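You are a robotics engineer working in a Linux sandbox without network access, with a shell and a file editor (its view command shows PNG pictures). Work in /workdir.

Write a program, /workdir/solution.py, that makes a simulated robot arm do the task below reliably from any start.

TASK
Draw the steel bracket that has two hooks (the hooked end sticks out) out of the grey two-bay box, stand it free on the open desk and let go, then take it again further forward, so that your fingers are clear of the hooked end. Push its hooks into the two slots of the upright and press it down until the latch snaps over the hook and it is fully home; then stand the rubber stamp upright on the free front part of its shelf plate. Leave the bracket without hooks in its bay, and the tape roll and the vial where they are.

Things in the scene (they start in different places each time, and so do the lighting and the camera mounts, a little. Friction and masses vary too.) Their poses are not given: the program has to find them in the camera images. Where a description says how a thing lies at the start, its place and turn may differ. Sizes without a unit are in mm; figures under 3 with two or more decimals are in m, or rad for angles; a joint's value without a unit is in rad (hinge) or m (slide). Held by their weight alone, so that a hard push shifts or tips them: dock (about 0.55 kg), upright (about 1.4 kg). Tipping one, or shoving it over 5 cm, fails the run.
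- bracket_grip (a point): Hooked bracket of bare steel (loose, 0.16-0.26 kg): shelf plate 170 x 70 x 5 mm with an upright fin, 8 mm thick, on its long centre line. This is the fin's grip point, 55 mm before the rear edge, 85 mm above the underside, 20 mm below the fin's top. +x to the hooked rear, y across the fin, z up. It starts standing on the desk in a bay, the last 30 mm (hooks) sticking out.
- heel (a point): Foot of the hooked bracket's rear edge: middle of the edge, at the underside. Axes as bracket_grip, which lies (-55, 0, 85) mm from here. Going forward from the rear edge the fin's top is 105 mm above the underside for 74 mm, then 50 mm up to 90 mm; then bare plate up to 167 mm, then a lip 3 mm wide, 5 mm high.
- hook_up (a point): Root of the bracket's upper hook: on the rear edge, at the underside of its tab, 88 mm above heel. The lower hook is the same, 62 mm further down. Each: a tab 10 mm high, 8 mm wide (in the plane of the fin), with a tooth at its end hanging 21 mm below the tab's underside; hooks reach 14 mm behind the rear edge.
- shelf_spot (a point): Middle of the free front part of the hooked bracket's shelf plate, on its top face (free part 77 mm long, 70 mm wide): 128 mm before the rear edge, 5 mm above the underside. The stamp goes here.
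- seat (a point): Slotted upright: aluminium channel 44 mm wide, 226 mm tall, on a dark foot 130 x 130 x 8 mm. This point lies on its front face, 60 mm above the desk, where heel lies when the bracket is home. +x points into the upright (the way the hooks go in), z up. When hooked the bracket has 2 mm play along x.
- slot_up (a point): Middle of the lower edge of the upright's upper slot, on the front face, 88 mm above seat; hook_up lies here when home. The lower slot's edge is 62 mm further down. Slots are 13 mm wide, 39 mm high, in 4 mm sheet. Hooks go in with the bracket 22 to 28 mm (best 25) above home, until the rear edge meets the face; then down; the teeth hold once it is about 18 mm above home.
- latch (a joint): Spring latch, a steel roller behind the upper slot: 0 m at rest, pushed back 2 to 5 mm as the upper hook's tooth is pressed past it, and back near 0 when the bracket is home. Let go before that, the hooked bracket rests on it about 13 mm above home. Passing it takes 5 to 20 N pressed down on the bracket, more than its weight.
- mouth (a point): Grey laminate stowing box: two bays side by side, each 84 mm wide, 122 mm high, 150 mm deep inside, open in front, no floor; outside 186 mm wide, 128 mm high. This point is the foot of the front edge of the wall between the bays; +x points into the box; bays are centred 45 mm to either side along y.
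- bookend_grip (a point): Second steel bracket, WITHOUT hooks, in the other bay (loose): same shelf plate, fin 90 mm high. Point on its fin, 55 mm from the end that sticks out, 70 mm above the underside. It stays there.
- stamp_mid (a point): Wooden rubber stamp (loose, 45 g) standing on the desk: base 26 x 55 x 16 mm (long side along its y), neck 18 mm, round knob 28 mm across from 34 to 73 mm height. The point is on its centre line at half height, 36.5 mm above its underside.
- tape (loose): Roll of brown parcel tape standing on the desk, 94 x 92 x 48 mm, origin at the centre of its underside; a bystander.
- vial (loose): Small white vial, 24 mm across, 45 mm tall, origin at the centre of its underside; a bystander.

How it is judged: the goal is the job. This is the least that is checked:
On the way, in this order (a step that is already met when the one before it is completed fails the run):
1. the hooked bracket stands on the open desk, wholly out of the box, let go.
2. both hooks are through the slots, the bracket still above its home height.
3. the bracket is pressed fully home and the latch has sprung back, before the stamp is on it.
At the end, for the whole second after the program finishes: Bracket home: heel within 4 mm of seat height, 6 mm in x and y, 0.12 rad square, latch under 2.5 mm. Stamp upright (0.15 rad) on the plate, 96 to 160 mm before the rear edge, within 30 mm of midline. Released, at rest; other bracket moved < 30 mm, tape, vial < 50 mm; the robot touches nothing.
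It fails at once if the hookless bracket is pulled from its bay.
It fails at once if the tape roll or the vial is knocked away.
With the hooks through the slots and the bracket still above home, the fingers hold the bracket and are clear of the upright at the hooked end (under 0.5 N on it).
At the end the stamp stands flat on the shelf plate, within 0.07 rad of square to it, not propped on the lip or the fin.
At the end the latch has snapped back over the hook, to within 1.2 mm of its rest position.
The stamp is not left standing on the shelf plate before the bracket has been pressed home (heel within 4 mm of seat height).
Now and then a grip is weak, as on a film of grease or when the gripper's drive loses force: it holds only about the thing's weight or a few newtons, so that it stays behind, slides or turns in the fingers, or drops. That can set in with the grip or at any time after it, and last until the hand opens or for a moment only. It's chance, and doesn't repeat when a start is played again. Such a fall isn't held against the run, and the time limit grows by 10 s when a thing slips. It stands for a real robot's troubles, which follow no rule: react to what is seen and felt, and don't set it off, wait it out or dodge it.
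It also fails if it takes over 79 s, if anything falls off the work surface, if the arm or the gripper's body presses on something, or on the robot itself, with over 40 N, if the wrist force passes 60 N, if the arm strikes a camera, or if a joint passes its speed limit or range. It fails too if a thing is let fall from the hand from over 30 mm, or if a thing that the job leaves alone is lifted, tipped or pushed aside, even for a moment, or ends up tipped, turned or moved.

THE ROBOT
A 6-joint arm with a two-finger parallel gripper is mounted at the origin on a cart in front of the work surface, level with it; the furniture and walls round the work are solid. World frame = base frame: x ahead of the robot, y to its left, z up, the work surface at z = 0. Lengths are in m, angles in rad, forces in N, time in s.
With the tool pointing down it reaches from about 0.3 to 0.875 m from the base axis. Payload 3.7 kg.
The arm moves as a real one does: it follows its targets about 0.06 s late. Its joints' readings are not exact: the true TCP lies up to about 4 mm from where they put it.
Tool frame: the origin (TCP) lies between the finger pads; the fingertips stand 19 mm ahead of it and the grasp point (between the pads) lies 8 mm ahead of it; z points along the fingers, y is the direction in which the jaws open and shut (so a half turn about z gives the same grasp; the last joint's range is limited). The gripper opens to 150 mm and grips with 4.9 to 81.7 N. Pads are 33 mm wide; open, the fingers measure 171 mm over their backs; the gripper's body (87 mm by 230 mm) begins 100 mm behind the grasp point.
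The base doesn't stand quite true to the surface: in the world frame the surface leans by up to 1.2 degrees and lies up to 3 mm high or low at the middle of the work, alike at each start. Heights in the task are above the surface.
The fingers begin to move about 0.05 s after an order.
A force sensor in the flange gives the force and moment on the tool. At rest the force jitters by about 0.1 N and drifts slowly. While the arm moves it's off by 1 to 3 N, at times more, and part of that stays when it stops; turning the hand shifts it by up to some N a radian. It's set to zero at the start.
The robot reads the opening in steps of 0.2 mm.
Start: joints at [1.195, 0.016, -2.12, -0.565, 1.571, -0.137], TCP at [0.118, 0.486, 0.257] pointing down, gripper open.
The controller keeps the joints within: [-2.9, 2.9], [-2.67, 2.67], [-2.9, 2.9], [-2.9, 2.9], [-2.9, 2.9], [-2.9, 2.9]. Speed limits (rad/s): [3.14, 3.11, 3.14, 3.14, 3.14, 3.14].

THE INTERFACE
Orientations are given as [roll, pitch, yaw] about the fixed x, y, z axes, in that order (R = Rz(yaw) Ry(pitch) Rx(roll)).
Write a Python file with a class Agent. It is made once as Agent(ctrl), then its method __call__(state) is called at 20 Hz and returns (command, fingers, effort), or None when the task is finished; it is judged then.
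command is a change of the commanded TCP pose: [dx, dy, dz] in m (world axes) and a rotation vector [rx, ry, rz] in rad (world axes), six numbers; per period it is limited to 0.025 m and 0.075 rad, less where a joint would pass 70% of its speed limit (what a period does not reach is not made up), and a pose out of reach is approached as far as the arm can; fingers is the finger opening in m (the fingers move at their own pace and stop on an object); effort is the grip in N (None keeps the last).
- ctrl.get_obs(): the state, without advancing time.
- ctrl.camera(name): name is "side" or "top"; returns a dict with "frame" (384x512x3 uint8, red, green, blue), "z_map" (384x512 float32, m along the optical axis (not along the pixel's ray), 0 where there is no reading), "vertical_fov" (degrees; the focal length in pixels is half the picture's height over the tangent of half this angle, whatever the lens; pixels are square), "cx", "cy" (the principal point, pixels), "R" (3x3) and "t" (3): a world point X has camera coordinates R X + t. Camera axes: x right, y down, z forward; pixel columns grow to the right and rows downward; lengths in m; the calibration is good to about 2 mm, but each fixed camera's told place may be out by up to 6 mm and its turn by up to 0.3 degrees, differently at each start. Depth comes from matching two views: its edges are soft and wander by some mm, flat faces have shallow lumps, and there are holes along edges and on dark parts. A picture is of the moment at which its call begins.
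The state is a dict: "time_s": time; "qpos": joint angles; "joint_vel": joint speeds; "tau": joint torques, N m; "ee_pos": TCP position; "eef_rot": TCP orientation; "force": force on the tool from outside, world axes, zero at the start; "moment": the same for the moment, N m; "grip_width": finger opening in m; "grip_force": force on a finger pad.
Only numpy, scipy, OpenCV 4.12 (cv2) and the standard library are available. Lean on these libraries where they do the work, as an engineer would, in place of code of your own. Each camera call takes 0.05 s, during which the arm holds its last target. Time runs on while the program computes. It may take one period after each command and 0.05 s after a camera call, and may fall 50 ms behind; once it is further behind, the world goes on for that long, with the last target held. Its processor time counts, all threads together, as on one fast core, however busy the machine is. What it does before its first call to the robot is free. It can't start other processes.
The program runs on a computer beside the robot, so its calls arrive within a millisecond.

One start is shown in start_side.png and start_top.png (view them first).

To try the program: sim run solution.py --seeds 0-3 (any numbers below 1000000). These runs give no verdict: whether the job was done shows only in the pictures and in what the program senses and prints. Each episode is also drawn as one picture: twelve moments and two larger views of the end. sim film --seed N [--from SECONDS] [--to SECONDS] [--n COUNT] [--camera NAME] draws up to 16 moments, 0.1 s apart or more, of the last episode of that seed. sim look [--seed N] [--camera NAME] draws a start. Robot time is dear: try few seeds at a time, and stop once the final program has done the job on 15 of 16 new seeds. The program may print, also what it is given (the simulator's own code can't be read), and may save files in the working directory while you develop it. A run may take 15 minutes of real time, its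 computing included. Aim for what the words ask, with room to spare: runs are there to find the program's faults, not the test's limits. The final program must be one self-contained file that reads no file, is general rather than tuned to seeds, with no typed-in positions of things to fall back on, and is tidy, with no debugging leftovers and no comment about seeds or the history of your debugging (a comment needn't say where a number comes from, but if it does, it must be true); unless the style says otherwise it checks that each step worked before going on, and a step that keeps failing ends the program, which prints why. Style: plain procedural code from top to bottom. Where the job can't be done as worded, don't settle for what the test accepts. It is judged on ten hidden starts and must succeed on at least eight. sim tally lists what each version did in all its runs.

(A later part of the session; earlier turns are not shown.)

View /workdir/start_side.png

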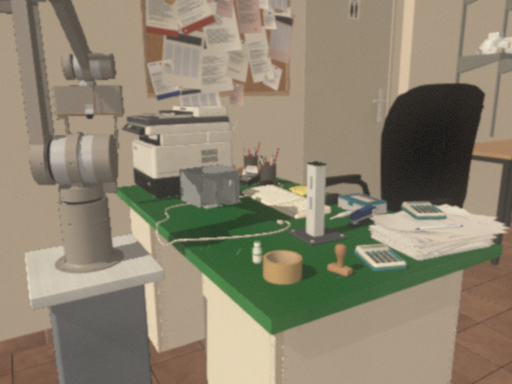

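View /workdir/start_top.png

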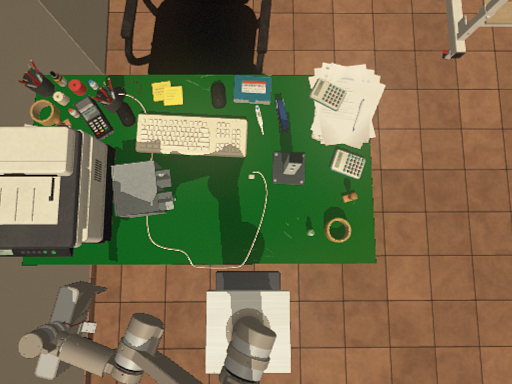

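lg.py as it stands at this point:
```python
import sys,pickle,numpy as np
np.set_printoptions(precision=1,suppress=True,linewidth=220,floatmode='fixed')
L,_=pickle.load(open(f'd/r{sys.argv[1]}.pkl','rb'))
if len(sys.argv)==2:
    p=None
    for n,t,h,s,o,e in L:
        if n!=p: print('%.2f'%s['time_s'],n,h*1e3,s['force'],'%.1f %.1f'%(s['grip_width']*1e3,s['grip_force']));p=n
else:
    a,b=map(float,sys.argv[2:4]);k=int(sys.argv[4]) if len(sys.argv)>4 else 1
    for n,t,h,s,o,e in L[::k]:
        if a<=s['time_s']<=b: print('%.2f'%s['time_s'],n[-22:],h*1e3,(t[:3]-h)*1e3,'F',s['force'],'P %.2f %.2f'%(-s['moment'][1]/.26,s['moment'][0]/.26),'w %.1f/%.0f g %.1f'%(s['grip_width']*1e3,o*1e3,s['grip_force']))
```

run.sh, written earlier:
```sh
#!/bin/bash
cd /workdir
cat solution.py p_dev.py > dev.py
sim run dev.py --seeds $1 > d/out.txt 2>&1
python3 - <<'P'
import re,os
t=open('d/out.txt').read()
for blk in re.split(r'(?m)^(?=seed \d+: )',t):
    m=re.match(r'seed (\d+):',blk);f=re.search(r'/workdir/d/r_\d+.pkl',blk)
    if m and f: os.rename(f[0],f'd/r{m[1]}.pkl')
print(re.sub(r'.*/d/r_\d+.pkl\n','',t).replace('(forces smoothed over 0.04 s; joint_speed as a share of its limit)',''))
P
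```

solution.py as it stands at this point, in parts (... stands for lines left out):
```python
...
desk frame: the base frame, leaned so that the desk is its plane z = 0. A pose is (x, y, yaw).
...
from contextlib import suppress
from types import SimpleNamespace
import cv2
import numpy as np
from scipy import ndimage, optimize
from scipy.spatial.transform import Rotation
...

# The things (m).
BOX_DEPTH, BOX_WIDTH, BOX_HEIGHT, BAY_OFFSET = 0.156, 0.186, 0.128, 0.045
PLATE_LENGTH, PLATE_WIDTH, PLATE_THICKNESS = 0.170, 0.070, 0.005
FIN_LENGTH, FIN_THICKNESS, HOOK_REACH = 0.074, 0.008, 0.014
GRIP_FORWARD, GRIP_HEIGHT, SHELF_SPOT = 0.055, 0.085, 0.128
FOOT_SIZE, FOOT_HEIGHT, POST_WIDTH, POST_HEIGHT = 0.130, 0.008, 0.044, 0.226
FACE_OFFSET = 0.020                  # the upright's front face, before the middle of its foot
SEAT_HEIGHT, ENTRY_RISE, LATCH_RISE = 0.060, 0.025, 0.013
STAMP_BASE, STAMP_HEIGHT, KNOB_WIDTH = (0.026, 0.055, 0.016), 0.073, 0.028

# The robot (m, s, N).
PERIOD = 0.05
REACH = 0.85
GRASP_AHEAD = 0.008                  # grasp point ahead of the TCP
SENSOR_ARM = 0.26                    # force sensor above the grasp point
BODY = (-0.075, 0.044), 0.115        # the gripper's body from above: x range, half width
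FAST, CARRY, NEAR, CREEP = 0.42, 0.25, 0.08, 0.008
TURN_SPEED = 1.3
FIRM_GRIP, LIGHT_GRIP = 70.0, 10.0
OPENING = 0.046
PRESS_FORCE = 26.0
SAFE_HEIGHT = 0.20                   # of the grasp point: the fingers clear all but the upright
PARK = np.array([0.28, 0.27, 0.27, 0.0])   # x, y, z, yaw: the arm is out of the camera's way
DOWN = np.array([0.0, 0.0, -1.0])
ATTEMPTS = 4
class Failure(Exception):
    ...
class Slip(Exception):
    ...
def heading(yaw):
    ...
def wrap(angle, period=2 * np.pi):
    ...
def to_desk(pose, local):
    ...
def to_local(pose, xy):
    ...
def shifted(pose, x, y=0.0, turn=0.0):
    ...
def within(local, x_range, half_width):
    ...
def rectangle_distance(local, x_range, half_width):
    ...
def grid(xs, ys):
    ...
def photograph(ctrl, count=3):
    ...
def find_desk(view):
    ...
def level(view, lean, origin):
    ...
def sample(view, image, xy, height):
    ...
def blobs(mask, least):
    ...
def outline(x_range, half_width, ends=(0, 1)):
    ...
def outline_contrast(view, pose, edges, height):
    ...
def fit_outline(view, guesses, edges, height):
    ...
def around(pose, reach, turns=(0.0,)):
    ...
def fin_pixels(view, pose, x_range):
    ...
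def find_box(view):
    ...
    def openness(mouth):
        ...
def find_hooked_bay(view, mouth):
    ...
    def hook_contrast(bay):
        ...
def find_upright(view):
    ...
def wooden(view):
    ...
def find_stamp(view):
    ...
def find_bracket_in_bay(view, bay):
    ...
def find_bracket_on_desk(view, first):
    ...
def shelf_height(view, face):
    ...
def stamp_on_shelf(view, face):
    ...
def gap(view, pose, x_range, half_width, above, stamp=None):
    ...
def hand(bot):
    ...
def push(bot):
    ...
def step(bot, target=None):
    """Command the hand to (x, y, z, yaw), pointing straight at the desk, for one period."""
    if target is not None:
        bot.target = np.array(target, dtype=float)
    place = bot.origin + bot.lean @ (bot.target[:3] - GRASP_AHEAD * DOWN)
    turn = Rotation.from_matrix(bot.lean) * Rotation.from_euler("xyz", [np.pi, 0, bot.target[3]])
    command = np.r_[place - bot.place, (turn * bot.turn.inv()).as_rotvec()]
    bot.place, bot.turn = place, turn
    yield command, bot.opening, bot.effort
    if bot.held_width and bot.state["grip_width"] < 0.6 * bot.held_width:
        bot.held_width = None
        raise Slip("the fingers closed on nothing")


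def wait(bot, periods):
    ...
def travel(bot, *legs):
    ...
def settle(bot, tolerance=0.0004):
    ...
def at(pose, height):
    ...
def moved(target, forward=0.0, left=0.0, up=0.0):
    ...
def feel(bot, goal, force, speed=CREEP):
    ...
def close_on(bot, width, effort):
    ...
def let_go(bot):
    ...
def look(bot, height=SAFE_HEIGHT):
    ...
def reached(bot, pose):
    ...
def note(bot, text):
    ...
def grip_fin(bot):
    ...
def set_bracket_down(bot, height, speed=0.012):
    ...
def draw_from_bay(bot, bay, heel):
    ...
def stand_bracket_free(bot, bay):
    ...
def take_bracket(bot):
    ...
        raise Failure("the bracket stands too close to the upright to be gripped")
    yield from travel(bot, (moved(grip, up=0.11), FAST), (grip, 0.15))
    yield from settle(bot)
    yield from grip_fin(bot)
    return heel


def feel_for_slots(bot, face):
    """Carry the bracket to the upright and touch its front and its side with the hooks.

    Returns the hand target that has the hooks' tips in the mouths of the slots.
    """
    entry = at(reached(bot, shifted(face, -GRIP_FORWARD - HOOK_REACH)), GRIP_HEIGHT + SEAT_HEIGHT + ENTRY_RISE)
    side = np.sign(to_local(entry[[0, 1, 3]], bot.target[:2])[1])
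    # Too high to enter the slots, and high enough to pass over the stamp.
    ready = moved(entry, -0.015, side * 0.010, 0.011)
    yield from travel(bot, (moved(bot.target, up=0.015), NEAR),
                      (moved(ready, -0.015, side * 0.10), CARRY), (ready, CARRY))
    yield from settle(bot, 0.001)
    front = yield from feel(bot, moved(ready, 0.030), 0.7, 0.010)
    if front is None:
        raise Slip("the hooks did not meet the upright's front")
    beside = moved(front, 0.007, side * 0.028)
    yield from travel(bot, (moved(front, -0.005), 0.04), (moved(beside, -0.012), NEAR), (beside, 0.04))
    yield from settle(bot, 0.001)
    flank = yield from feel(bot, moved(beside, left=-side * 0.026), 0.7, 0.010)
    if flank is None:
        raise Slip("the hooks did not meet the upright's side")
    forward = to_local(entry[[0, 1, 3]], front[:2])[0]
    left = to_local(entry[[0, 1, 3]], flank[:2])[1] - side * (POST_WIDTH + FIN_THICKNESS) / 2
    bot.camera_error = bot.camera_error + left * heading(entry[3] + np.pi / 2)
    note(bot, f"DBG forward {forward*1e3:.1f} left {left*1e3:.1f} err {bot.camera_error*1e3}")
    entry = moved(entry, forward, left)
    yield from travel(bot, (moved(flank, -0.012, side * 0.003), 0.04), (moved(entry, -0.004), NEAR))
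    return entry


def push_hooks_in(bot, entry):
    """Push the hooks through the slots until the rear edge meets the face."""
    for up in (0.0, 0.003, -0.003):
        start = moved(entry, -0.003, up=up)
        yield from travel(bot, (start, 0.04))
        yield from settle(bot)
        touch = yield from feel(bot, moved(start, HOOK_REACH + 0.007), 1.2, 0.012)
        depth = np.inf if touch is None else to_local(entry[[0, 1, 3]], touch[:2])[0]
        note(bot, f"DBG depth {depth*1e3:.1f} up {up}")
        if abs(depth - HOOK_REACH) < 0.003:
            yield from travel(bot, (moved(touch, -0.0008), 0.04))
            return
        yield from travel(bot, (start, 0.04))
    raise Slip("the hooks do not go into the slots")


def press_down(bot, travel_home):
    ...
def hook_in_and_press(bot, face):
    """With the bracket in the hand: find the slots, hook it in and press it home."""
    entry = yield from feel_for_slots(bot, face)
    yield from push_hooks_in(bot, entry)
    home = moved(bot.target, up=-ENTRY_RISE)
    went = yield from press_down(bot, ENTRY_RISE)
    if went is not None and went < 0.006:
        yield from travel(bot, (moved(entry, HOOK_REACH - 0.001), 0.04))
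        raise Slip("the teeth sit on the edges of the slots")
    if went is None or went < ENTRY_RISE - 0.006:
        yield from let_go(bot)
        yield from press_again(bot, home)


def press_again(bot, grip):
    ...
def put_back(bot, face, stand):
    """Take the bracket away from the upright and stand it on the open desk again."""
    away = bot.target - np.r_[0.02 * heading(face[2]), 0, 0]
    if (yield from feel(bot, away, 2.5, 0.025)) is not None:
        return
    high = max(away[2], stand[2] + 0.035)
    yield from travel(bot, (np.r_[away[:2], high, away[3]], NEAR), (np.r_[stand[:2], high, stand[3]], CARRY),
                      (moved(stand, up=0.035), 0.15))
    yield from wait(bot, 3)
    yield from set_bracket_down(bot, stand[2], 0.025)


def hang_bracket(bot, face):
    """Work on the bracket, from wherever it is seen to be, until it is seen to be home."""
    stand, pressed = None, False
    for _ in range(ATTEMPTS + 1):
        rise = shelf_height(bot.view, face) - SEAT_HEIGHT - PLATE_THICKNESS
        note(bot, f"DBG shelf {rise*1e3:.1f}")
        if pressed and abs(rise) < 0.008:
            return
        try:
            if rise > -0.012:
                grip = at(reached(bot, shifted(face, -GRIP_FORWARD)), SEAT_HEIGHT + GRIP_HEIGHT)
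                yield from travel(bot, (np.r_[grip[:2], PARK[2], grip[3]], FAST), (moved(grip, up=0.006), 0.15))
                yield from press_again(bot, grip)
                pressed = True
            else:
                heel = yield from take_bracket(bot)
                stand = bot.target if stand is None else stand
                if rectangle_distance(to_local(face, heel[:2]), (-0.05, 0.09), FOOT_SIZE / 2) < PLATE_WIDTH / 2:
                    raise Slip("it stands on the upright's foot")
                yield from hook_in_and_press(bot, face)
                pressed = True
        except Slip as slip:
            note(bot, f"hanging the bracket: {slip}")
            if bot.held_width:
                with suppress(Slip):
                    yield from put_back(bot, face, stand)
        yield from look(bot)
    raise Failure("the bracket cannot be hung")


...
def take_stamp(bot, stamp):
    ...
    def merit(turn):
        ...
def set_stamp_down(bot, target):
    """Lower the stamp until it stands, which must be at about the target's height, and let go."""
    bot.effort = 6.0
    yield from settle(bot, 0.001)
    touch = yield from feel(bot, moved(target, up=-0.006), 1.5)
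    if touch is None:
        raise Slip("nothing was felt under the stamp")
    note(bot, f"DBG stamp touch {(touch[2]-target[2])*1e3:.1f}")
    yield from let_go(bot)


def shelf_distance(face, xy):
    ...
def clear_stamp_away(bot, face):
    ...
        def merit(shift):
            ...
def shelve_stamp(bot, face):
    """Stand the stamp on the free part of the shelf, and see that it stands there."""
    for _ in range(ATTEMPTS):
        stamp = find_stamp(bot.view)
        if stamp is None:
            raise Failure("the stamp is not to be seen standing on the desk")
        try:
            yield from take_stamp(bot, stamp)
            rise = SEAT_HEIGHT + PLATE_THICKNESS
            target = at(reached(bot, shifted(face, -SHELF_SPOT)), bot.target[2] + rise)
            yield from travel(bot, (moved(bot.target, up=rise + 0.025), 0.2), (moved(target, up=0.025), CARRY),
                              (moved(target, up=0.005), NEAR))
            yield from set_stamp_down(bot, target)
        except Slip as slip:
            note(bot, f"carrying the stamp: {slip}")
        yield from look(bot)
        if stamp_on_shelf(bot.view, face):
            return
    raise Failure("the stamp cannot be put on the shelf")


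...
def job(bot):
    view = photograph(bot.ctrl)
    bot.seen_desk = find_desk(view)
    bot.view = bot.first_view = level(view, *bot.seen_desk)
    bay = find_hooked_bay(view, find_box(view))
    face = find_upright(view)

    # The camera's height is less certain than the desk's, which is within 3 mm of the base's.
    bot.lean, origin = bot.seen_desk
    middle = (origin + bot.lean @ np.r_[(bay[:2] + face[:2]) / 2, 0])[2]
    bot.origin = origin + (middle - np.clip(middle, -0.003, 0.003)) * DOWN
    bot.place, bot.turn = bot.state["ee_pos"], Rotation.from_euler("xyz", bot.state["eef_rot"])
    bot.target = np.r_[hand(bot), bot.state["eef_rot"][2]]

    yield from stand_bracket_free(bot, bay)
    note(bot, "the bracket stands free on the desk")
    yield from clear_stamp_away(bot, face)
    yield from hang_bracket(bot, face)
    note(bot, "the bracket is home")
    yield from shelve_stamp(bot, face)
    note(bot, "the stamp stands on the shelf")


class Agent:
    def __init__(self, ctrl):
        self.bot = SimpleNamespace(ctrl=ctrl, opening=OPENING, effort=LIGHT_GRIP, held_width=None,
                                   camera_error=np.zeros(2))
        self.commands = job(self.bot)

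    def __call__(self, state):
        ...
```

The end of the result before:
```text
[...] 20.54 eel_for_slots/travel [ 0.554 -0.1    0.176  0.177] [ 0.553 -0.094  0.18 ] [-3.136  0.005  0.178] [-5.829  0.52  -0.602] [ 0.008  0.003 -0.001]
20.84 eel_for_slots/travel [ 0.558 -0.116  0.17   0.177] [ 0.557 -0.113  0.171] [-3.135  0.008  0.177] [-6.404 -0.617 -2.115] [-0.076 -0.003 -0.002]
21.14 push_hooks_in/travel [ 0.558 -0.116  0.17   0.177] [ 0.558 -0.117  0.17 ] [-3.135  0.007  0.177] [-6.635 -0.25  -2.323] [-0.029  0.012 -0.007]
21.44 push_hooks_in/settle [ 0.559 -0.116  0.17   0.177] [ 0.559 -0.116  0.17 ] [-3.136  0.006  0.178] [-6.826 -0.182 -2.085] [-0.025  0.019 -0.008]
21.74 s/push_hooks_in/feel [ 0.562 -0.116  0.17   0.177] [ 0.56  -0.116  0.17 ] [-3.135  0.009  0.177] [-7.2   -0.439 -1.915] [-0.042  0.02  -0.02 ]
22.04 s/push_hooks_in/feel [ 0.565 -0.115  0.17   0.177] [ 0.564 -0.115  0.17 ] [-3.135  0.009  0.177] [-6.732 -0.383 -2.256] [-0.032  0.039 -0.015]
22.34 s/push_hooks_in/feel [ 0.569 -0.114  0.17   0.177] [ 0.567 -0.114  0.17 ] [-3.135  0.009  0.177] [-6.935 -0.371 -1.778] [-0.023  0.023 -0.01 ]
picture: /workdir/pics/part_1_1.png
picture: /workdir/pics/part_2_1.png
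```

```bash
cd /workdir; python3 - <<'E'
s=open('p_mot.py').read()
a=s.index('def feel_for_slots');b=s.index('def push_hooks_in')
s=s[:a]+'''def feel_for_slots(bot, face):
    """Carry the bracket to the upright and touch its front and its side with the hooks.

    Returns the hand target that has the hooks' tips in the mouths of the slots, and how far
    to the left of where they were seen the slots have been felt.
    """
    seen = reached(bot, shifted(face, -GRIP_FORWARD - HOOK_REACH))
    entry = at(seen, GRIP_HEIGHT + SEAT_HEIGHT + ENTRY_RISE)
    side = np.sign(to_local(seen, bot.target[:2])[1])
    ready = moved(entry, -0.021, up=0.011)   # too high to enter the slots, and higher than the stamp
    yield from travel(bot, (moved(bot.target, up=0.015), NEAR),
                      (moved(ready, -0.02, side * 0.10), CARRY), (moved(ready, -0.012), CARRY), (ready, NEAR))
    yield from settle(bot, 0.001)
    front = yield from feel(bot, moved(ready, 0.042), 0.7, 0.012)
    if front is None:
        raise Slip("the hooks did not meet the upright's front")

    back = moved(front, -HOOK_REACH - 0.002)
    beside = moved(front, -0.003, side * 0.043)
    yield from travel(bot, (back, NEAR), (moved(back, left=side * 0.043), 0.12), (beside, NEAR))
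    yield from settle(bot, 0.001)
    if (yield from feel(bot, moved(beside, 0.010), 0.8, 0.02)) is not None:
        raise Slip("the hooks do not pass beside the upright")
    yield from wait(bot, 2)
    flank = yield from feel(bot, moved(bot.target, left=-side * 0.034), 0.7, 0.012)
    if flank is None:
        raise Slip("the hooks did not meet the upright's side")

    forward = to_local(seen, front[:2])[0]
    left = to_local(seen, flank[:2])[1] - side * (POST_WIDTH + FIN_THICKNESS) / 2
    note(bot, f"DBG forward {forward*1e3:.1f} left {left*1e3:.1f} err {bot.camera_error*1e3}")
    entry = moved(entry, forward, left)
    yield from travel(bot, (moved(flank, -0.013, side * 0.004), 0.04), (moved(entry, -0.005), NEAR))
    return entry, left


'''+s[b:]
s=s.replace('''    entry = yield from feel_for_slots(bot, face)
    yield from push_hooks_in(bot, entry)
''','''    entry, left = yield from feel_for_slots(bot, face)
    yield from push_hooks_in(bot, entry)
    bot.camera_error = bot.camera_error + left * heading(face[2] + np.pi / 2)
''')
s=s.replace('''until it is seen to be home."""''','''until it is seen to be home.

    Returns the pose of the upright's face, which a failed attempt may have shifted.
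    """''')
s=s.replace('''< 0.008:
            return
        try''','''< 0.008:
            return face
        try''')
s=s.replace('''                heel = yield from take_bracket(bot)
''','''                face = find_upright(bot.view)
                heel = yield from take_bracket(bot)
''').replace("    yield from hang_bracket(bot, face)","    face = yield from hang_bracket(bot, face)")
s=s.replace('''    bot.effort = 6.0
''','').replace("moved(target, up=-0.006), 1.5)","moved(target, up=-0.008), 1.3)").replace("(moved(target, up=0.005), NEAR))","(moved(target, up=0.003), NEAR))")
open('p_mot.py','w').write(s)
E
sed -i 's/FACE_OFFSET = 0.020/FACE_OFFSET = 0.025/' p_head.py
cat p_head.py p_vis.py p_mot.py > solution.py; ./run.sh 1; ./run.sh 6-13
```

```text
seed 1: ran (41.43 s, 0.13 s of it while the program computed)
  peaks : {'wrist_N': 22.25, 'joint_speed': 0.44}
  printed:
     10.6 s  the bracket stands free on the desk
     10.6 s  DBG shelf -65.8
     22.8 s  DBG forward -12.4 left -8.3 err [ 4.56847839 -0.16618502]
     26.0 s  DBG depth 14.1 up 0.0
     28.9 s  DBG left 1.7 firm 4 F [-6.09863933  1.00195928 23.64947026]
     31.3 s  DBG shelf -3.4
     31.3 s  the bracket is home
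     37.8 s  DBG stamp touch -4.2
     39.9 s  the stamp stands on the shelf
seed 1 drawn, picture: /workdir/pics/film_67_1.png
1 run

seed 6: ran (89.42 s, 0.32 s of it while the program computed)
  peaks : {'wrist_N': 12.99, 'joint_speed': 0.53}
  printed:
     10.4 s  the bracket stands free on the desk
     10.4 s  DBG shelf -66.6
     23.0 s  DBG forward 2.2 left -0.3 err [0. 0.]
     26.3 s  DBG depth 9.5 up 0.0
     29.0 s  DBG depth 9.8 up 0.003
     31.6 s  DBG depth 10.0 up -0.003
     32.2 s  hanging the bracket: the hooks do not go into the slots
     39.2 s  DBG shelf -66.8
     51.2 s  DBG forward 2.7 left -0.2 err [0. 0.]
     53.9 s  DBG depth 9.3 up 0.0
     56.3 s  DBG depth 9.7 up 0.003
     58.8 s  DBG depth 10.3 up -0.003
     59.4 s  hanging the bracket: the hooks do not go into the slots
     65.1 s  DBG shelf -66.8
     77.7 s  DBG forward 2.6 left -0.2 err [0. 0.]
     80.5 s  DBG depth 9.4 up 0.0
     82.9 s  DBG depth 9.9 up 0.003
     85.6 s  DBG depth 10.3 up -0.003
     86.2 s  hanging the bracket: the hooks do not go into the slots
seed 7: ran (40.62 s, 0.17 s of it while the program computed)
  peaks : {'wrist_N': 23.33, 'joint_speed': 0.49}
  printed:
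     10.1 s  the bracket stands free on the desk
     10.1 s  DBG shelf -64.1
     22.1 s  DBG forward -4.7 left -3.6 err [0. 0.]
     25.3 s  DBG depth 13.7 up 0.0
     28.4 s  DBG left 0.5 firm 4 F [-6.50928748  2.58769002 23.4434097 ]
     30.9 s  DBG shelf -3.3
     30.9 s  the bracket is home
     37.0 s  DBG stamp touch -3.0
     39.1 s  the stamp stands on the shelf
seed 8: stopped at 79.00 s: out of time (79.0 s, 0.25 s of it while the program computed)
  peaks : {'wrist_N': 11.2, 'joint_speed': 0.53}
  printed:
     10.4 s  the bracket stands free on the desk
     10.4 s  DBG shelf -64.0
     22.3 s  DBG forward 6.0 left -0.1 err [0. 0.]
     25.2 s  DBG depth 9.4 up 0.0
     27.6 s  DBG depth 9.5 up 0.003
     30.2 s  DBG depth 10.3 up -0.003
     30.9 s  hanging the bracket: the hooks do not go into the slots
     37.8 s  DBG shelf -64.8
     50.2 s  DBG forward 5.9 left -0.3 err [0. 0.]
     53.0 s  DBG depth 9.6 up 0.0
     55.5 s  DBG depth 10.0 up 0.003
     58.1 s  DBG depth 10.4 up -0.003
     58.8 s  hanging the bracket: the hooks do not go into the slots
     65.8 s  DBG shelf -64.9
     78.2 s  DBG forward 6.5 left 0.0 err [0. 0.]
seed 9: ran (89.48 s, 0.38 s of it while the program computed)
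  peaks : {'wrist_N': 15.41, 'joint_speed': 0.54}
  printed:
     10.3 s  the bracket stands free on the desk
     10.3 s  DBG shelf -66.2
     21.6 s  DBG forward -1.1 left -2.1 err [-6.43730779 -1.06309391]
     24.5 s  DBG depth 9.4 up 0.0
     26.7 s  DBG depth 9.7 up 0.003
     29.4 s  DBG depth 10.3 up -0.003
     30.0 s  hanging the bracket: the hooks do not go into the slots
     36.7 s  DBG shelf -66.0
     48.4 s  DBG forward -0.8 left -2.4 err [-6.43730779 -1.06309391]
     50.5 s  DBG depth 0.3 up 0.0
     51.9 s  DBG depth 0.3 up 0.003
     53.3 s  DBG depth 0.4 up -0.003
     53.6 s  hanging the bracket: the hooks do not go into the slots
     59.4 s  DBG shelf -66.0
     71.0 s  DBG forward -0.9 left -2.4 err [-6.43730779 -1.06309391]
     74.1 s  DBG depth 9.4 up 0.0
     76.7 s  DBG depth 9.8 up 0.003
     79.3 s  DBG depth 10.2 up -0.003
     79.9 s  hanging the bracket: the hooks do not go into the slots
     86.7 s  DBG shelf -67.2
    WEAK (40.55, 'hook_in_and_press/feel_for_slots/travel', 17.05541878938675, 70.0) until 40.90 hook_in_and_press/feel_for_slots/travel
seed 10: ran (89.45 s, 0.3 s of it while the program computed)
  peaks : {'wrist_N': 22.3, 'joint_speed': 0.53}
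  printed:
      9.9 s  the bracket stands free on the desk
      9.9 s  DBG shelf -64.7
     20.9 s  DBG forward -3.3 left -2.9 err [0. 0.]
     23.7 s  DBG depth 9.4 up 0.0
     25.9 s  DBG depth 9.5 up 0.003
     28.6 s  DBG depth 9.7 up -0.003
     29.2 s  hanging the bracket: the hooks do not go into the slots
     35.9 s  DBG shelf -63.7
     47.9 s  DBG forward -3.2 left -3.0 err [0. 0.]
     50.6 s  DBG depth 9.4 up 0.0
     52.9 s  DBG depth 9.7 up 0.003
     55.6 s  DBG depth 10.1 up -0.003
     56.2 s  hanging the bracket: the hooks do not go into the slots
     63.1 s  DBG shelf -64.8
     74.8 s  DBG forward -6.6 left -3.1 err [0. 0.]
     77.9 s  DBG depth 13.5 up 0.0
     80.8 s  DBG left 2.1 firm 4 F [-5.67463715  3.19526222 23.6508874 ]
     83.2 s  DBG shelf -2.2
     83.2 s  the bracket is home
seed 11: ran (89.44 s, 0.19 s of it while the program computed)
  peaks : {'wrist_N': 12.16, 'joint_speed': 0.56}
  printed:
     10.5 s  the bracket stands free on the desk
     10.5 s  DBG shelf -65.4
     22.0 s  DBG forward 1.9 left 0.5 err [ 7.52743258 -1.11456223]
     24.9 s  DBG depth 9.5 up 0.0
     27.2 s  DBG depth 9.5 up 0.003
     29.8 s  DBG depth 10.2 up -0.003
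     30.4 s  hanging the bracket: the hooks do not go into the slots
     37.3 s  DBG shelf -64.5
     49.5 s  DBG forward 1.8 left 0.2 err [ 7.52743258 -1.11456223]
     52.2 s  DBG depth 9.3 up 0.0
     54.7 s  DBG depth 9.6 up 0.003
     57.4 s  DBG depth 10.1 up -0.003
     58.0 s  hanging the bracket: the hooks do not go into the slots
     65.0 s  DBG shelf -65.0
     77.0 s  DBG forward 2.4 left 0.6 err [ 7.52743258 -1.11456223]
     80.1 s  DBG depth 9.3 up 0.0
     82.5 s  DBG depth 9.6 up 0.003
     85.2 s  DBG depth 10.4 up -0.003
     85.8 s  hanging the bracket: the hooks do not go into the slots
seed 12: ran (46.96 s, 0.06 s of it while the program computed)
  peaks : {'wrist_N': 27.32, 'joint_speed': 0.48}
  printed:
     10.4 s  the bracket stands free on the desk
     10.4 s  DBG shelf -63.7
     22.6 s  DBG forward -6.9 left -5.3 err [0. 0.]
     25.8 s  DBG depth 14.0 up 0.0
     28.6 s  DBG left -5.2 firm 0 F [ 1.33644622 -0.59067638  2.20191155]
     29.2 s  pressing with a new grip
     32.1 s  DBG left -5.3 firm 0 F [-0.54772034 -0.7515536   1.68443014]
     32.7 s  pressing with a new grip
     34.4 s  DBG left 12.6 firm 4 F [-7.45432435  2.76569854 24.3488732 ]
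     36.7 s  DBG shelf -3.0
     36.7 s  the bracket is home
     43.5 s  DBG stamp touch -4.0
     45.4 s  the stamp stands on the shelf
    WEAK (15.0083, 'hook_in_and_press/feel_for_slots/travel', 51.70016705989838, 70.0) until 27.61 hook_in_and_press/press_down
    WEAK (30.1083, 'hook_in_and_press/press_again/close_on', 0.0, 70.0) until 30.16 hook_in_and_press/press_again/close_on/wait
    WEAK (30.3583, 'hook_in_and_press/press_again/press_down', 16.10324263572693, 70.0) until 32.36 hook_in_and_press/press_again/let_go
    WEAK (33.6083, 'hook_in_and_press/press_again/close_on', 0.0, 70.0) until 33.66 hook_in_and_press/press_again/close_on/wait
seed 13: ran (40.03 s, 0.12 s of it while the program computed)
  peaks : {'wrist_N': 23.09, 'joint_speed': 0.48}
  printed:
     10.7 s  the bracket stands free on the desk
     10.7 s  DBG shelf -65.9
     22.0 s  DBG forward -7.0 left -4.7 err [0. 0.]
     25.2 s  DBG depth 14.0 up 0.0
     28.2 s  DBG left 0.9 firm 4 F [-7.87105315  3.20692268 23.57253594]
     30.5 s  DBG shelf -4.3
     30.5 s  the bracket is home
     36.5 s  DBG stamp touch -3.0
     38.5 s  the stamp stands on the shelf
seed 6 drawn, picture: /workdir/pics/film_75_6.png
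seed 7 drawn, picture: /workdir/pics/film_75_7.png
seed 8 drawn, picture: /workdir/pics/film_75_8.png
seed 9 drawn, picture: /workdir/pics/film_75_9.png
seed 10 drawn, picture: /workdir/pics/film_75_10.png
seed 11 drawn, picture: /workdir/pics/film_75_11.png
seed 12 drawn, picture: /workdir/pics/film_75_12.png
seed 13 drawn, picture: /workdir/pics/film_75_13.png
8 run
```

```bash
cd /workdir; python3 lg.py 9 | grep -E "put_back|close_on/wait"; python3 lg.py 9 40.4 41.1;python3 lg.py 9 55.8 57.6 3; sim tally
```

```text
5.31 draw_from_bay/grip_fin/close_on/wait [442.9 245.1  82.1] [-7.0  0.0 -1.6] 7.8 70.0
13.62 take_bracket/grip_fin/close_on/wait [466.2 117.5  85.5] [-7.0 -0.0 -0.2] 7.8 70.0
30.02 put_back/feel [ 539.5 -139.3  167.9] [-3.1 -2.5 -2.4] 7.8 70.0
30.93 put_back/travel [ 519.1 -141.5  167.9] [-3.2 -2.8 -2.3] 7.8 70.0
32.77 put_back/wait [466.1 117.1 121.8] [-7.2 -0.1 -2.8] 7.8 70.0
32.92 put_back/set_bracket_down/feel [466.5 117.0 120.8] [-7.0  0.1 -2.1] 7.8 70.0
34.48 put_back/set_bracket_down/let_go [467.5 117.0  85.4] [-9.6  0.7 10.0] 8.0 10.0
40.35 take_bracket/grip_fin/close_on/wait [468.1 117.2  84.3] [-7.0  0.2  1.1] 7.8 70.0
53.65 put_back/feel [ 541.2 -138.4  166.8] [-3.6 -2.9 -2.9] 7.6 70.0
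54.60 put_back/travel [ 520.6 -141.0  167.1] [-3.5 -2.5 -2.3] 7.6 70.0
56.45 put_back/wait [465.7 117.1 121.1] [-7.1  0.1 -3.5] 7.6 70.0
56.60 put_back/set_bracket_down/feel [466.1 117.1 120.1] [-7.6  0.2 -2.1] 7.6 70.0
57.30 put_back/set_bracket_down/let_go [468.1 117.4 106.5] [-10.2   0.2  14.6] 8.0 10.0
63.02 take_bracket/grip_fin/close_on/wait [468.1 122.5  84.1] [-6.4  0.5 -0.5] 7.8 70.0
79.92 put_back/feel [ 541.6 -139.0  168.2] [-3.7 -2.7 -2.3] 7.8 70.0
80.87 put_back/travel [ 521.2 -141.3  168.2] [-3.7 -3.0 -2.3] 7.8 70.0
82.72 put_back/wait [466.0 117.0 122.1] [-8.4  0.4 -2.7] 7.8 70.0
82.87 put_back/set_bracket_down/feel [466.3 116.9 121.1] [-7.4  0.1 -1.9] 7.8 70.0
84.47 put_back/set_bracket_down/let_go [467.1 117.1  84.3] [-10.0   0.1   8.1] 8.0 10.0
40.40 /feel_for_slots/travel [468.1 117.2  84.3] [ 0.4 -0.3  1.3] F [-7.9 -0.1  1.2] P 0.10 -0.24 w 7.8/0 g 70.0
40.45 /feel_for_slots/travel [468.2 117.2  84.3] [ 0.3 -0.3  2.6] F [-7.8  0.3  1.3] P 0.17 -0.26 w 7.8/0 g 70.0
40.50 /feel_for_slots/travel [467.9 117.2  84.3] [ 0.6 -0.3  4.5] F [-6.8  0.3  0.3] P 1.10 -0.05 w 7.8/0 g 70.0
40.55 /feel_for_slots/travel [467.1 117.1  84.6] [ 1.4 -0.2  6.7] F [-7.0  0.8 -2.6] P 0.12 -0.21 w 8.0/0 g 17.1
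40.60 /feel_for_slots/travel [466.5 117.0  85.9] [ 2.2 -1.2  8.4] F [-7.1  0.5 -2.6] P 0.44 -0.08 w 8.0/0 g 10.0
40.65 /feel_for_slots/travel [466.6 116.9  88.5] [ 2.4 -3.3  9.4] F [-7.8  0.4 -2.6] P 0.08 -0.06 w 8.0/0 g 9.4
40.70 /feel_for_slots/travel [467.1 116.0  92.1] [ 2.4 -5.7  9.4] F [-7.1  0.2 -2.8] P 0.23 0.11 w 8.0/0 g 9.3
40.75 /feel_for_slots/travel [467.8 114.1  96.1] [ 2.4 -8.1  8.9] F [-7.2  0.9 -1.6] P 0.36 0.16 w 8.0/0 g 9.3
40.80 /feel_for_slots/travel [468.7 110.9 100.3] [  2.4 -10.5   8.2] F [-7.7  0.7 -0.7] P 0.37 0.22 w 8.0/0 g 9.3
40.85 /feel_for_slots/travel [469.5 106.7 104.1] [  2.5 -12.8   7.7] F [-7.6  0.7 -2.0] P 0.41 0.22 w 8.0/0 g 9.3
40.90 /feel_for_slots/travel [470.4 101.3 107.7] [  2.7 -14.1   7.5] F [-7.8  0.9 -4.1] P 0.12 0.30 w 7.6/0 g 70.0
40.95 /feel_for_slots/travel [471.2  94.9 111.0] [  2.9 -14.2   7.6] F [-6.8  0.1 -2.8] P 0.25 -0.15 w 7.6/0 g 70.0
41.00 /feel_for_slots/travel [472.1  88.1 114.2] [  3.0 -14.0   7.7] F [-7.2  0.0 -2.2] P 0.29 -0.26 w 7.6/0 g 70.0
41.05 /feel_for_slots/travel [473.1  81.3 117.5] [  3.0 -13.8   7.8] F [-7.1 -1.3 -2.9] P 0.34 -0.24 w 7.6/0 g 70.0
41.10 /feel_for_slots/travel [474.1  74.6 120.9] [  3.0 -13.7   7.8] F [-6.9  0.9 -2.5] P 0.30 -0.20 w 7.6/0 g 70.0
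55.90 put_back/travel [472.3  88.9 167.3] [-4.0 17.5 -3.6] F [-5.9 -0.9 -2.1] P 0.18 0.17 w 7.6/0 g 70.0
56.05 put_back/travel [468.7 111.7 163.2] [ -2.6   5.5 -13.0] F [-5.6  0.8 -1.9] P 0.13 0.36 w 7.6/0 g 70.0
56.20 put_back/travel [467.5 117.5 146.7] [ -1.4  -0.3 -15.5] F [-7.4  0.4 -1.9] P 0.32 -0.28 w 7.6/0 g 70.0
56.35 put_back/travel [465.8 117.2 127.2] [ 0.2  0.0 -6.1] F [-7.4  0.7 -3.3] P 0.15 -0.21 w 7.6/0 g 70.0
56.50 put_back/wait [465.9 117.1 120.0] [0.2 0.1 0.0] F [-7.4  0.1 -3.1] P 0.27 -0.15 w 7.6/0 g 70.0
56.65 /set_bracket_down/feel [466.3 117.1 120.2] [-0.2  0.1 -2.7] F [-7.9  0.3 -2.9] P 0.58 -0.11 w 8.0/0 g 10.0
56.80 /set_bracket_down/feel [467.1 117.2 118.1] [-1.1 -0.0 -4.2] F [-7.3  0.2 -1.9] P 0.48 -0.19 w 8.0/0 g 10.0
56.95 /set_bracket_down/feel [466.3 117.1 113.1] [-0.2  0.1 -2.9] F [-7.4  0.3 -1.8] P 0.27 -0.18 w 8.0/0 g 10.0
57.10 /set_bracket_down/feel [466.2 117.1 109.2] [-0.2  0.1 -2.7] F [-7.7  0.5 -1.4] P 0.32 -0.14 w 8.0/0 g 10.0
57.25 /set_bracket_down/feel [467.3 117.3 106.5] [0.0 0.0 0.4] F [-10.1   0.2  11.4] P -2.58 -0.12 w 8.0/0 g 10.0
57.40 et_bracket_down/let_go [467.7 117.3 106.7] [-0.4 -0.0  0.2] F [-7.5 -0.2  0.2] P 0.24 -0.14 w 11.7/46 g 0.0
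57.55 et_bracket_down/let_go [467.4 117.3 106.6] [-0.1  0.0  0.3] F [-7.4  0.1  0.0] P 0.18 -0.14 w 35.8/46 g 0.0
version 1, grab.py: 6 runs, on seeds 0-5; peak wrist force 0 N, highest fall 0 mm, largest shift of a thing to be left alone 0 mm
version 2, exp1.py: 1 runs, on seeds 0; peak wrist force 22 N, highest fall 0 mm, largest shift of a thing to be left alone 0 mm
version 3, grab.py: 52 runs, on seeds 6-57; peak wrist force 0 N, highest fall 0 mm, largest shift of a thing to be left alone 0 mm
version 4, dev.py: 1 runs, on seeds 0; peak wrist force 23 N, highest fall 0 mm, largest shift of a thing to be left alone 0 mm
version 5, dev.py: 6 runs, on seeds 1-5,36; peak wrist force 28 N, highest fall 0 mm, largest shift of a thing to be left alone 0 mm
version 6, dev.py: 9 runs, on seeds 1,6-13; peak wrist force 27 N, highest fall 0 mm, largest shift of a thing to be left alone 0 mm
The program as it stands hasn't run.
```

```bash
cd /workdir; python3 lg.py 4 24.4 26.7 3; python3 - <<'E'
s=open('p_mot.py').read()
s=s.replace('''    ready = moved(entry, -0.021, up=0.011)   # too high to enter the slots, and higher than the stamp
''','''    # The front is touched on the solid strip beside the slots, well above the stamp's height.
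    ready = moved(entry, -0.023, side * 0.012, 0.011)
''')
s=s.replace("moved(ready, -0.02, side * 0.10)","moved(ready, -0.02, side * 0.09)").replace("moved(ready, 0.042)","moved(ready, 0.044)")
s=s.replace('''    back = moved(front, -HOOK_REACH - 0.002)
    beside = moved(front, -0.003, side * 0.043)
    yield from travel(bot, (back, NEAR), (moved(back, left=side * 0.043), 0.12), (beside, NEAR))
''','''    back = moved(front, -0.012)
    beside = moved(front, -0.004, side * 0.030)
    yield from travel(bot, (back, NEAR), (moved(back, left=side * 0.030), 0.12), (beside, NEAR))
''')
s=s.replace("(moved(flank, -0.013, side * 0.004), 0.04), (moved(entry, -0.005), NEAR))","(moved(flank, -0.015, side * 0.004), 0.05), (moved(entry, -0.008), NEAR))")
s=s.replace("for up in (0.0, 0.003, -0.003):","for up in (0.0, 0.004):")
s=s.replace("if abs(depth - HOOK_REACH) < 0.003:","if HOOK_REACH / 2 < depth < HOOK_REACH + 0.003:")
s=s.replace('''        raise Slip("the fingers closed on nothing")
''','''        raise Slip("the fingers closed on nothing")
    if bot.state["grip_force"] < bot.least_grip:
        raise Slip(f"the grip sagged to {bot.state['grip_force']:.0f} N")
''')
s=s.replace('''    entry, left = yield from feel_for_slots(bot, face)
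''','''    bot.least_grip = 0.8 * FIRM_GRIP
    try:
        entry, left = yield from feel_for_slots(bot, face)
    finally:
        bot.least_grip = 0.0
''')
s=s.replace("held_width=None,\n","held_width=None,\n                                   least_grip=0.0,")
s=s.replace("least_grip=0.0,                                   camera","least_grip=0.0, camera")
s=s.replace('''(moved(target, up=0.025), CARRY),
                              (moved(target, up=0.003), NEAR))''','''(moved(target, up=0.02), CARRY))''').replace("up=rise + 0.025), 0.2)","up=rise + 0.03), 0.2)")
s=s.replace("moved(target, up=-0.008), 1.3)","moved(target, up=-0.009), 1.3, 0.012)")
s=s.replace('''    away = bot.target - np.r_[0.02 * heading(face[2]), 0, 0]
    if (yield from feel(bot, away, 2.5, 0.025)) is not None:
        return
    high = max(away[2], stand[2] + 0.035)
    yield from travel(bot, (np.r_[away[:2], high, away[3]], NEAR), (np.r_[stand[:2], high, stand[3]], CARRY),
                      (moved(stand, up=0.035), 0.15))
''','''    yield from wait(bot, 4)
    if np.linalg.norm(bot.target[:2] - face[:2]) < 0.11:
        if (yield from feel(bot, moved(bot.target, -0.02), 2.5, 0.025)) is not None:
            return
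    high = max(bot.target[2], stand[2] + 0.035)
    yield from travel(bot, (np.r_[bot.target[:2], high, bot.target[3]], NEAR),
                      (np.r_[stand[:2], high, stand[3]], CARRY), (moved(stand, up=0.035), 0.15))
''')
open('p_mot.py','w').write(s)
E
cat p_head.py p_vis.py p_mot.py > solution.py; ./run.sh 6,8,9,11 | grep -v drawn
```

```text
24.47 n_and_press/press_down [ 589.4 -147.5  161.5] [ 0.1 -0.3 -1.9] F [ 1.7  6.2 -1.9] P 0.25 0.65 w 7.8/0 g 63.5
24.62 n_and_press/press_down [ 589.3 -147.5  158.7] [ 0.2 -0.4 -0.7] F [-1.4  6.7  0.5] P -1.89 0.90 w 7.8/0 g 63.5
24.77 n_and_press/press_down [ 589.4 -147.6  157.6] [ 0.1 -0.3 -1.0] F [-1.3  6.8  2.2] P -2.42 1.12 w 7.8/0 g 63.5
24.92 n_and_press/press_down [ 590.0 -147.7  156.7] [-0.5 -0.2 -1.7] F [-2.0  7.1  5.0] P -2.41 1.37 w 7.8/0 g 63.5
25.07 n_and_press/press_down [ 590.7 -147.9  156.0] [-1.2  0.0 -2.4] F [0.4 7.2 6.2] P -0.53 1.61 w 7.8/0 g 63.5
25.22 n_and_press/press_down [ 591.0 -147.9  154.8] [-1.5  0.1 -2.8] F [1.2 7.5 6.8] P 0.24 1.58 w 7.8/0 g 63.5
25.37 n_and_press/press_down [ 591.1 -148.0  153.4] [-1.6  0.1 -2.8] F [1.3 6.9 6.6] P 0.37 1.48 w 7.8/0 g 63.5
25.52 n_and_press/press_down [ 591.1 -148.0  151.9] [-1.6  0.1 -2.8] F [1.5 6.5 6.0] P 0.44 1.44 w 7.8/0 g 63.5
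25.67 n_and_press/press_down [ 591.1 -148.0  150.4] [-1.6  0.1 -2.9] F [1.9 6.9 6.6] P 0.40 1.39 w 7.8/0 g 63.5
25.82 n_and_press/press_down [ 591.1 -148.0  148.9] [-1.6  0.1 -2.9] F [0.1 6.6 8.4] P -1.13 0.99 w 7.8/0 g 70.0
25.97 n_and_press/press_down [ 591.1 -148.0  147.6] [-1.7  0.1 -3.1] F [-0.6  6.9  9.7] P -2.02 1.09 w 7.8/0 g 70.0
26.12 n_and_press/press_down [ 591.1 -148.0  146.1] [-1.7  0.1 -3.1] F [0.1 6.8 9.1] P -1.40 0.88 w 7.8/0 g 70.0
26.27 n_and_press/press_down [ 591.2 -148.0  144.6] [-1.7  0.1 -3.0] F [2.6 5.9 6.3] P 0.55 0.45 w 7.8/0 g 70.0
26.42 n_and_press/press_down [ 590.9 -147.9  142.5] [-1.4  0.0 -2.4] F [5.1 5.2 1.6] P 3.43 0.01 w 7.8/0 g 70.0
26.57 ress/press_down/travel [ 589.1 -147.2  138.6] [ 0.4 -0.6  0.4] F [ 3.6  5.6 -1.2] P 2.69 0.22 w 7.8/0 g 70.0
seed 6: ran (51.68 s, 0.18 s of it while the program computed)
  peaks : {'wrist_N': 21.74, 'joint_speed': 0.52}
  printed:
     10.4 s  the bracket stands free on the desk
     10.4 s  DBG shelf -66.9
     15.0 s  hanging the bracket: the grip sagged to 54 N
     20.0 s  DBG shelf -66.9
     31.9 s  DBG forward -2.1 left -0.3 err [0. 0.]
     35.1 s  DBG depth 13.9 up 0.0
     38.2 s  DBG left -0.8 firm 4 F [-6.35585696  1.42939117 23.11657884]
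     40.7 s  DBG shelf -3.8
     40.7 s  the bracket is home
     48.0 s  DBG stamp touch -2.4
     50.1 s  the stamp stands on the shelf
    WEAK (15.025, 'put_back/wait', 54.2598956823349, 70.0) until 16.12 put_back/set_bracket_down/feel
seed 8: ran (42.07 s, 0.17 s of it while the program computed)
  peaks : {'wrist_N': 22.57, 'joint_speed': 0.49}
  printed:
     10.4 s  the bracket stands free on the desk
     10.4 s  DBG shelf -64.7
     21.8 s  DBG forward 1.3 left 0.0 err [0. 0.]
     25.3 s  DBG depth 14.0 up 0.0
     28.3 s  DBG left -0.3 firm 4 F [-6.83753962  1.16080233 23.56796994]
     30.6 s  DBG shelf -2.9
     30.6 s  the bracket is home
     38.6 s  DBG stamp touch -3.6
     40.5 s  the stamp stands on the shelf
seed 9: ran (41.94 s, 0.14 s of it while the program computed)
  peaks : {'wrist_N': 23.28, 'joint_speed': 0.7}
  printed:
     10.3 s  the bracket stands free on the desk
     10.3 s  DBG shelf -66.7
     21.8 s  DBG forward -5.9 left -2.3 err [-6.43730779 -1.06309391]
     25.2 s  DBG depth 13.9 up 0.0
     28.0 s  DBG left 1.5 firm 4 F [-8.14145842  1.06727007 23.85443456]
     30.4 s  DBG shelf -4.1
     30.4 s  the bracket is home
     38.3 s  DBG stamp touch -3.4
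     40.4 s  the stamp stands on the shelf
seed 11: ran (40.93 s, 0.13 s of it while the program computed)
  peaks : {'wrist_N': 22.77, 'joint_speed': 0.53}
  printed:
     10.7 s  the bracket stands free on the desk
     10.7 s  DBG shelf -65.0
     21.6 s  DBG forward -2.7 left 0.6 err [ 7.52743258 -1.11456223]
     24.9 s  DBG depth 14.0 up 0.0
     27.8 s  DBG left 1.6 firm 4 F [-6.89806675  2.94264114 23.5137647 ]
     30.3 s  DBG shelf -3.0
     30.3 s  the bracket is home
     37.3 s  DBG stamp touch -2.6
     39.4 s  the stamp stands on the shelf
4 run
```

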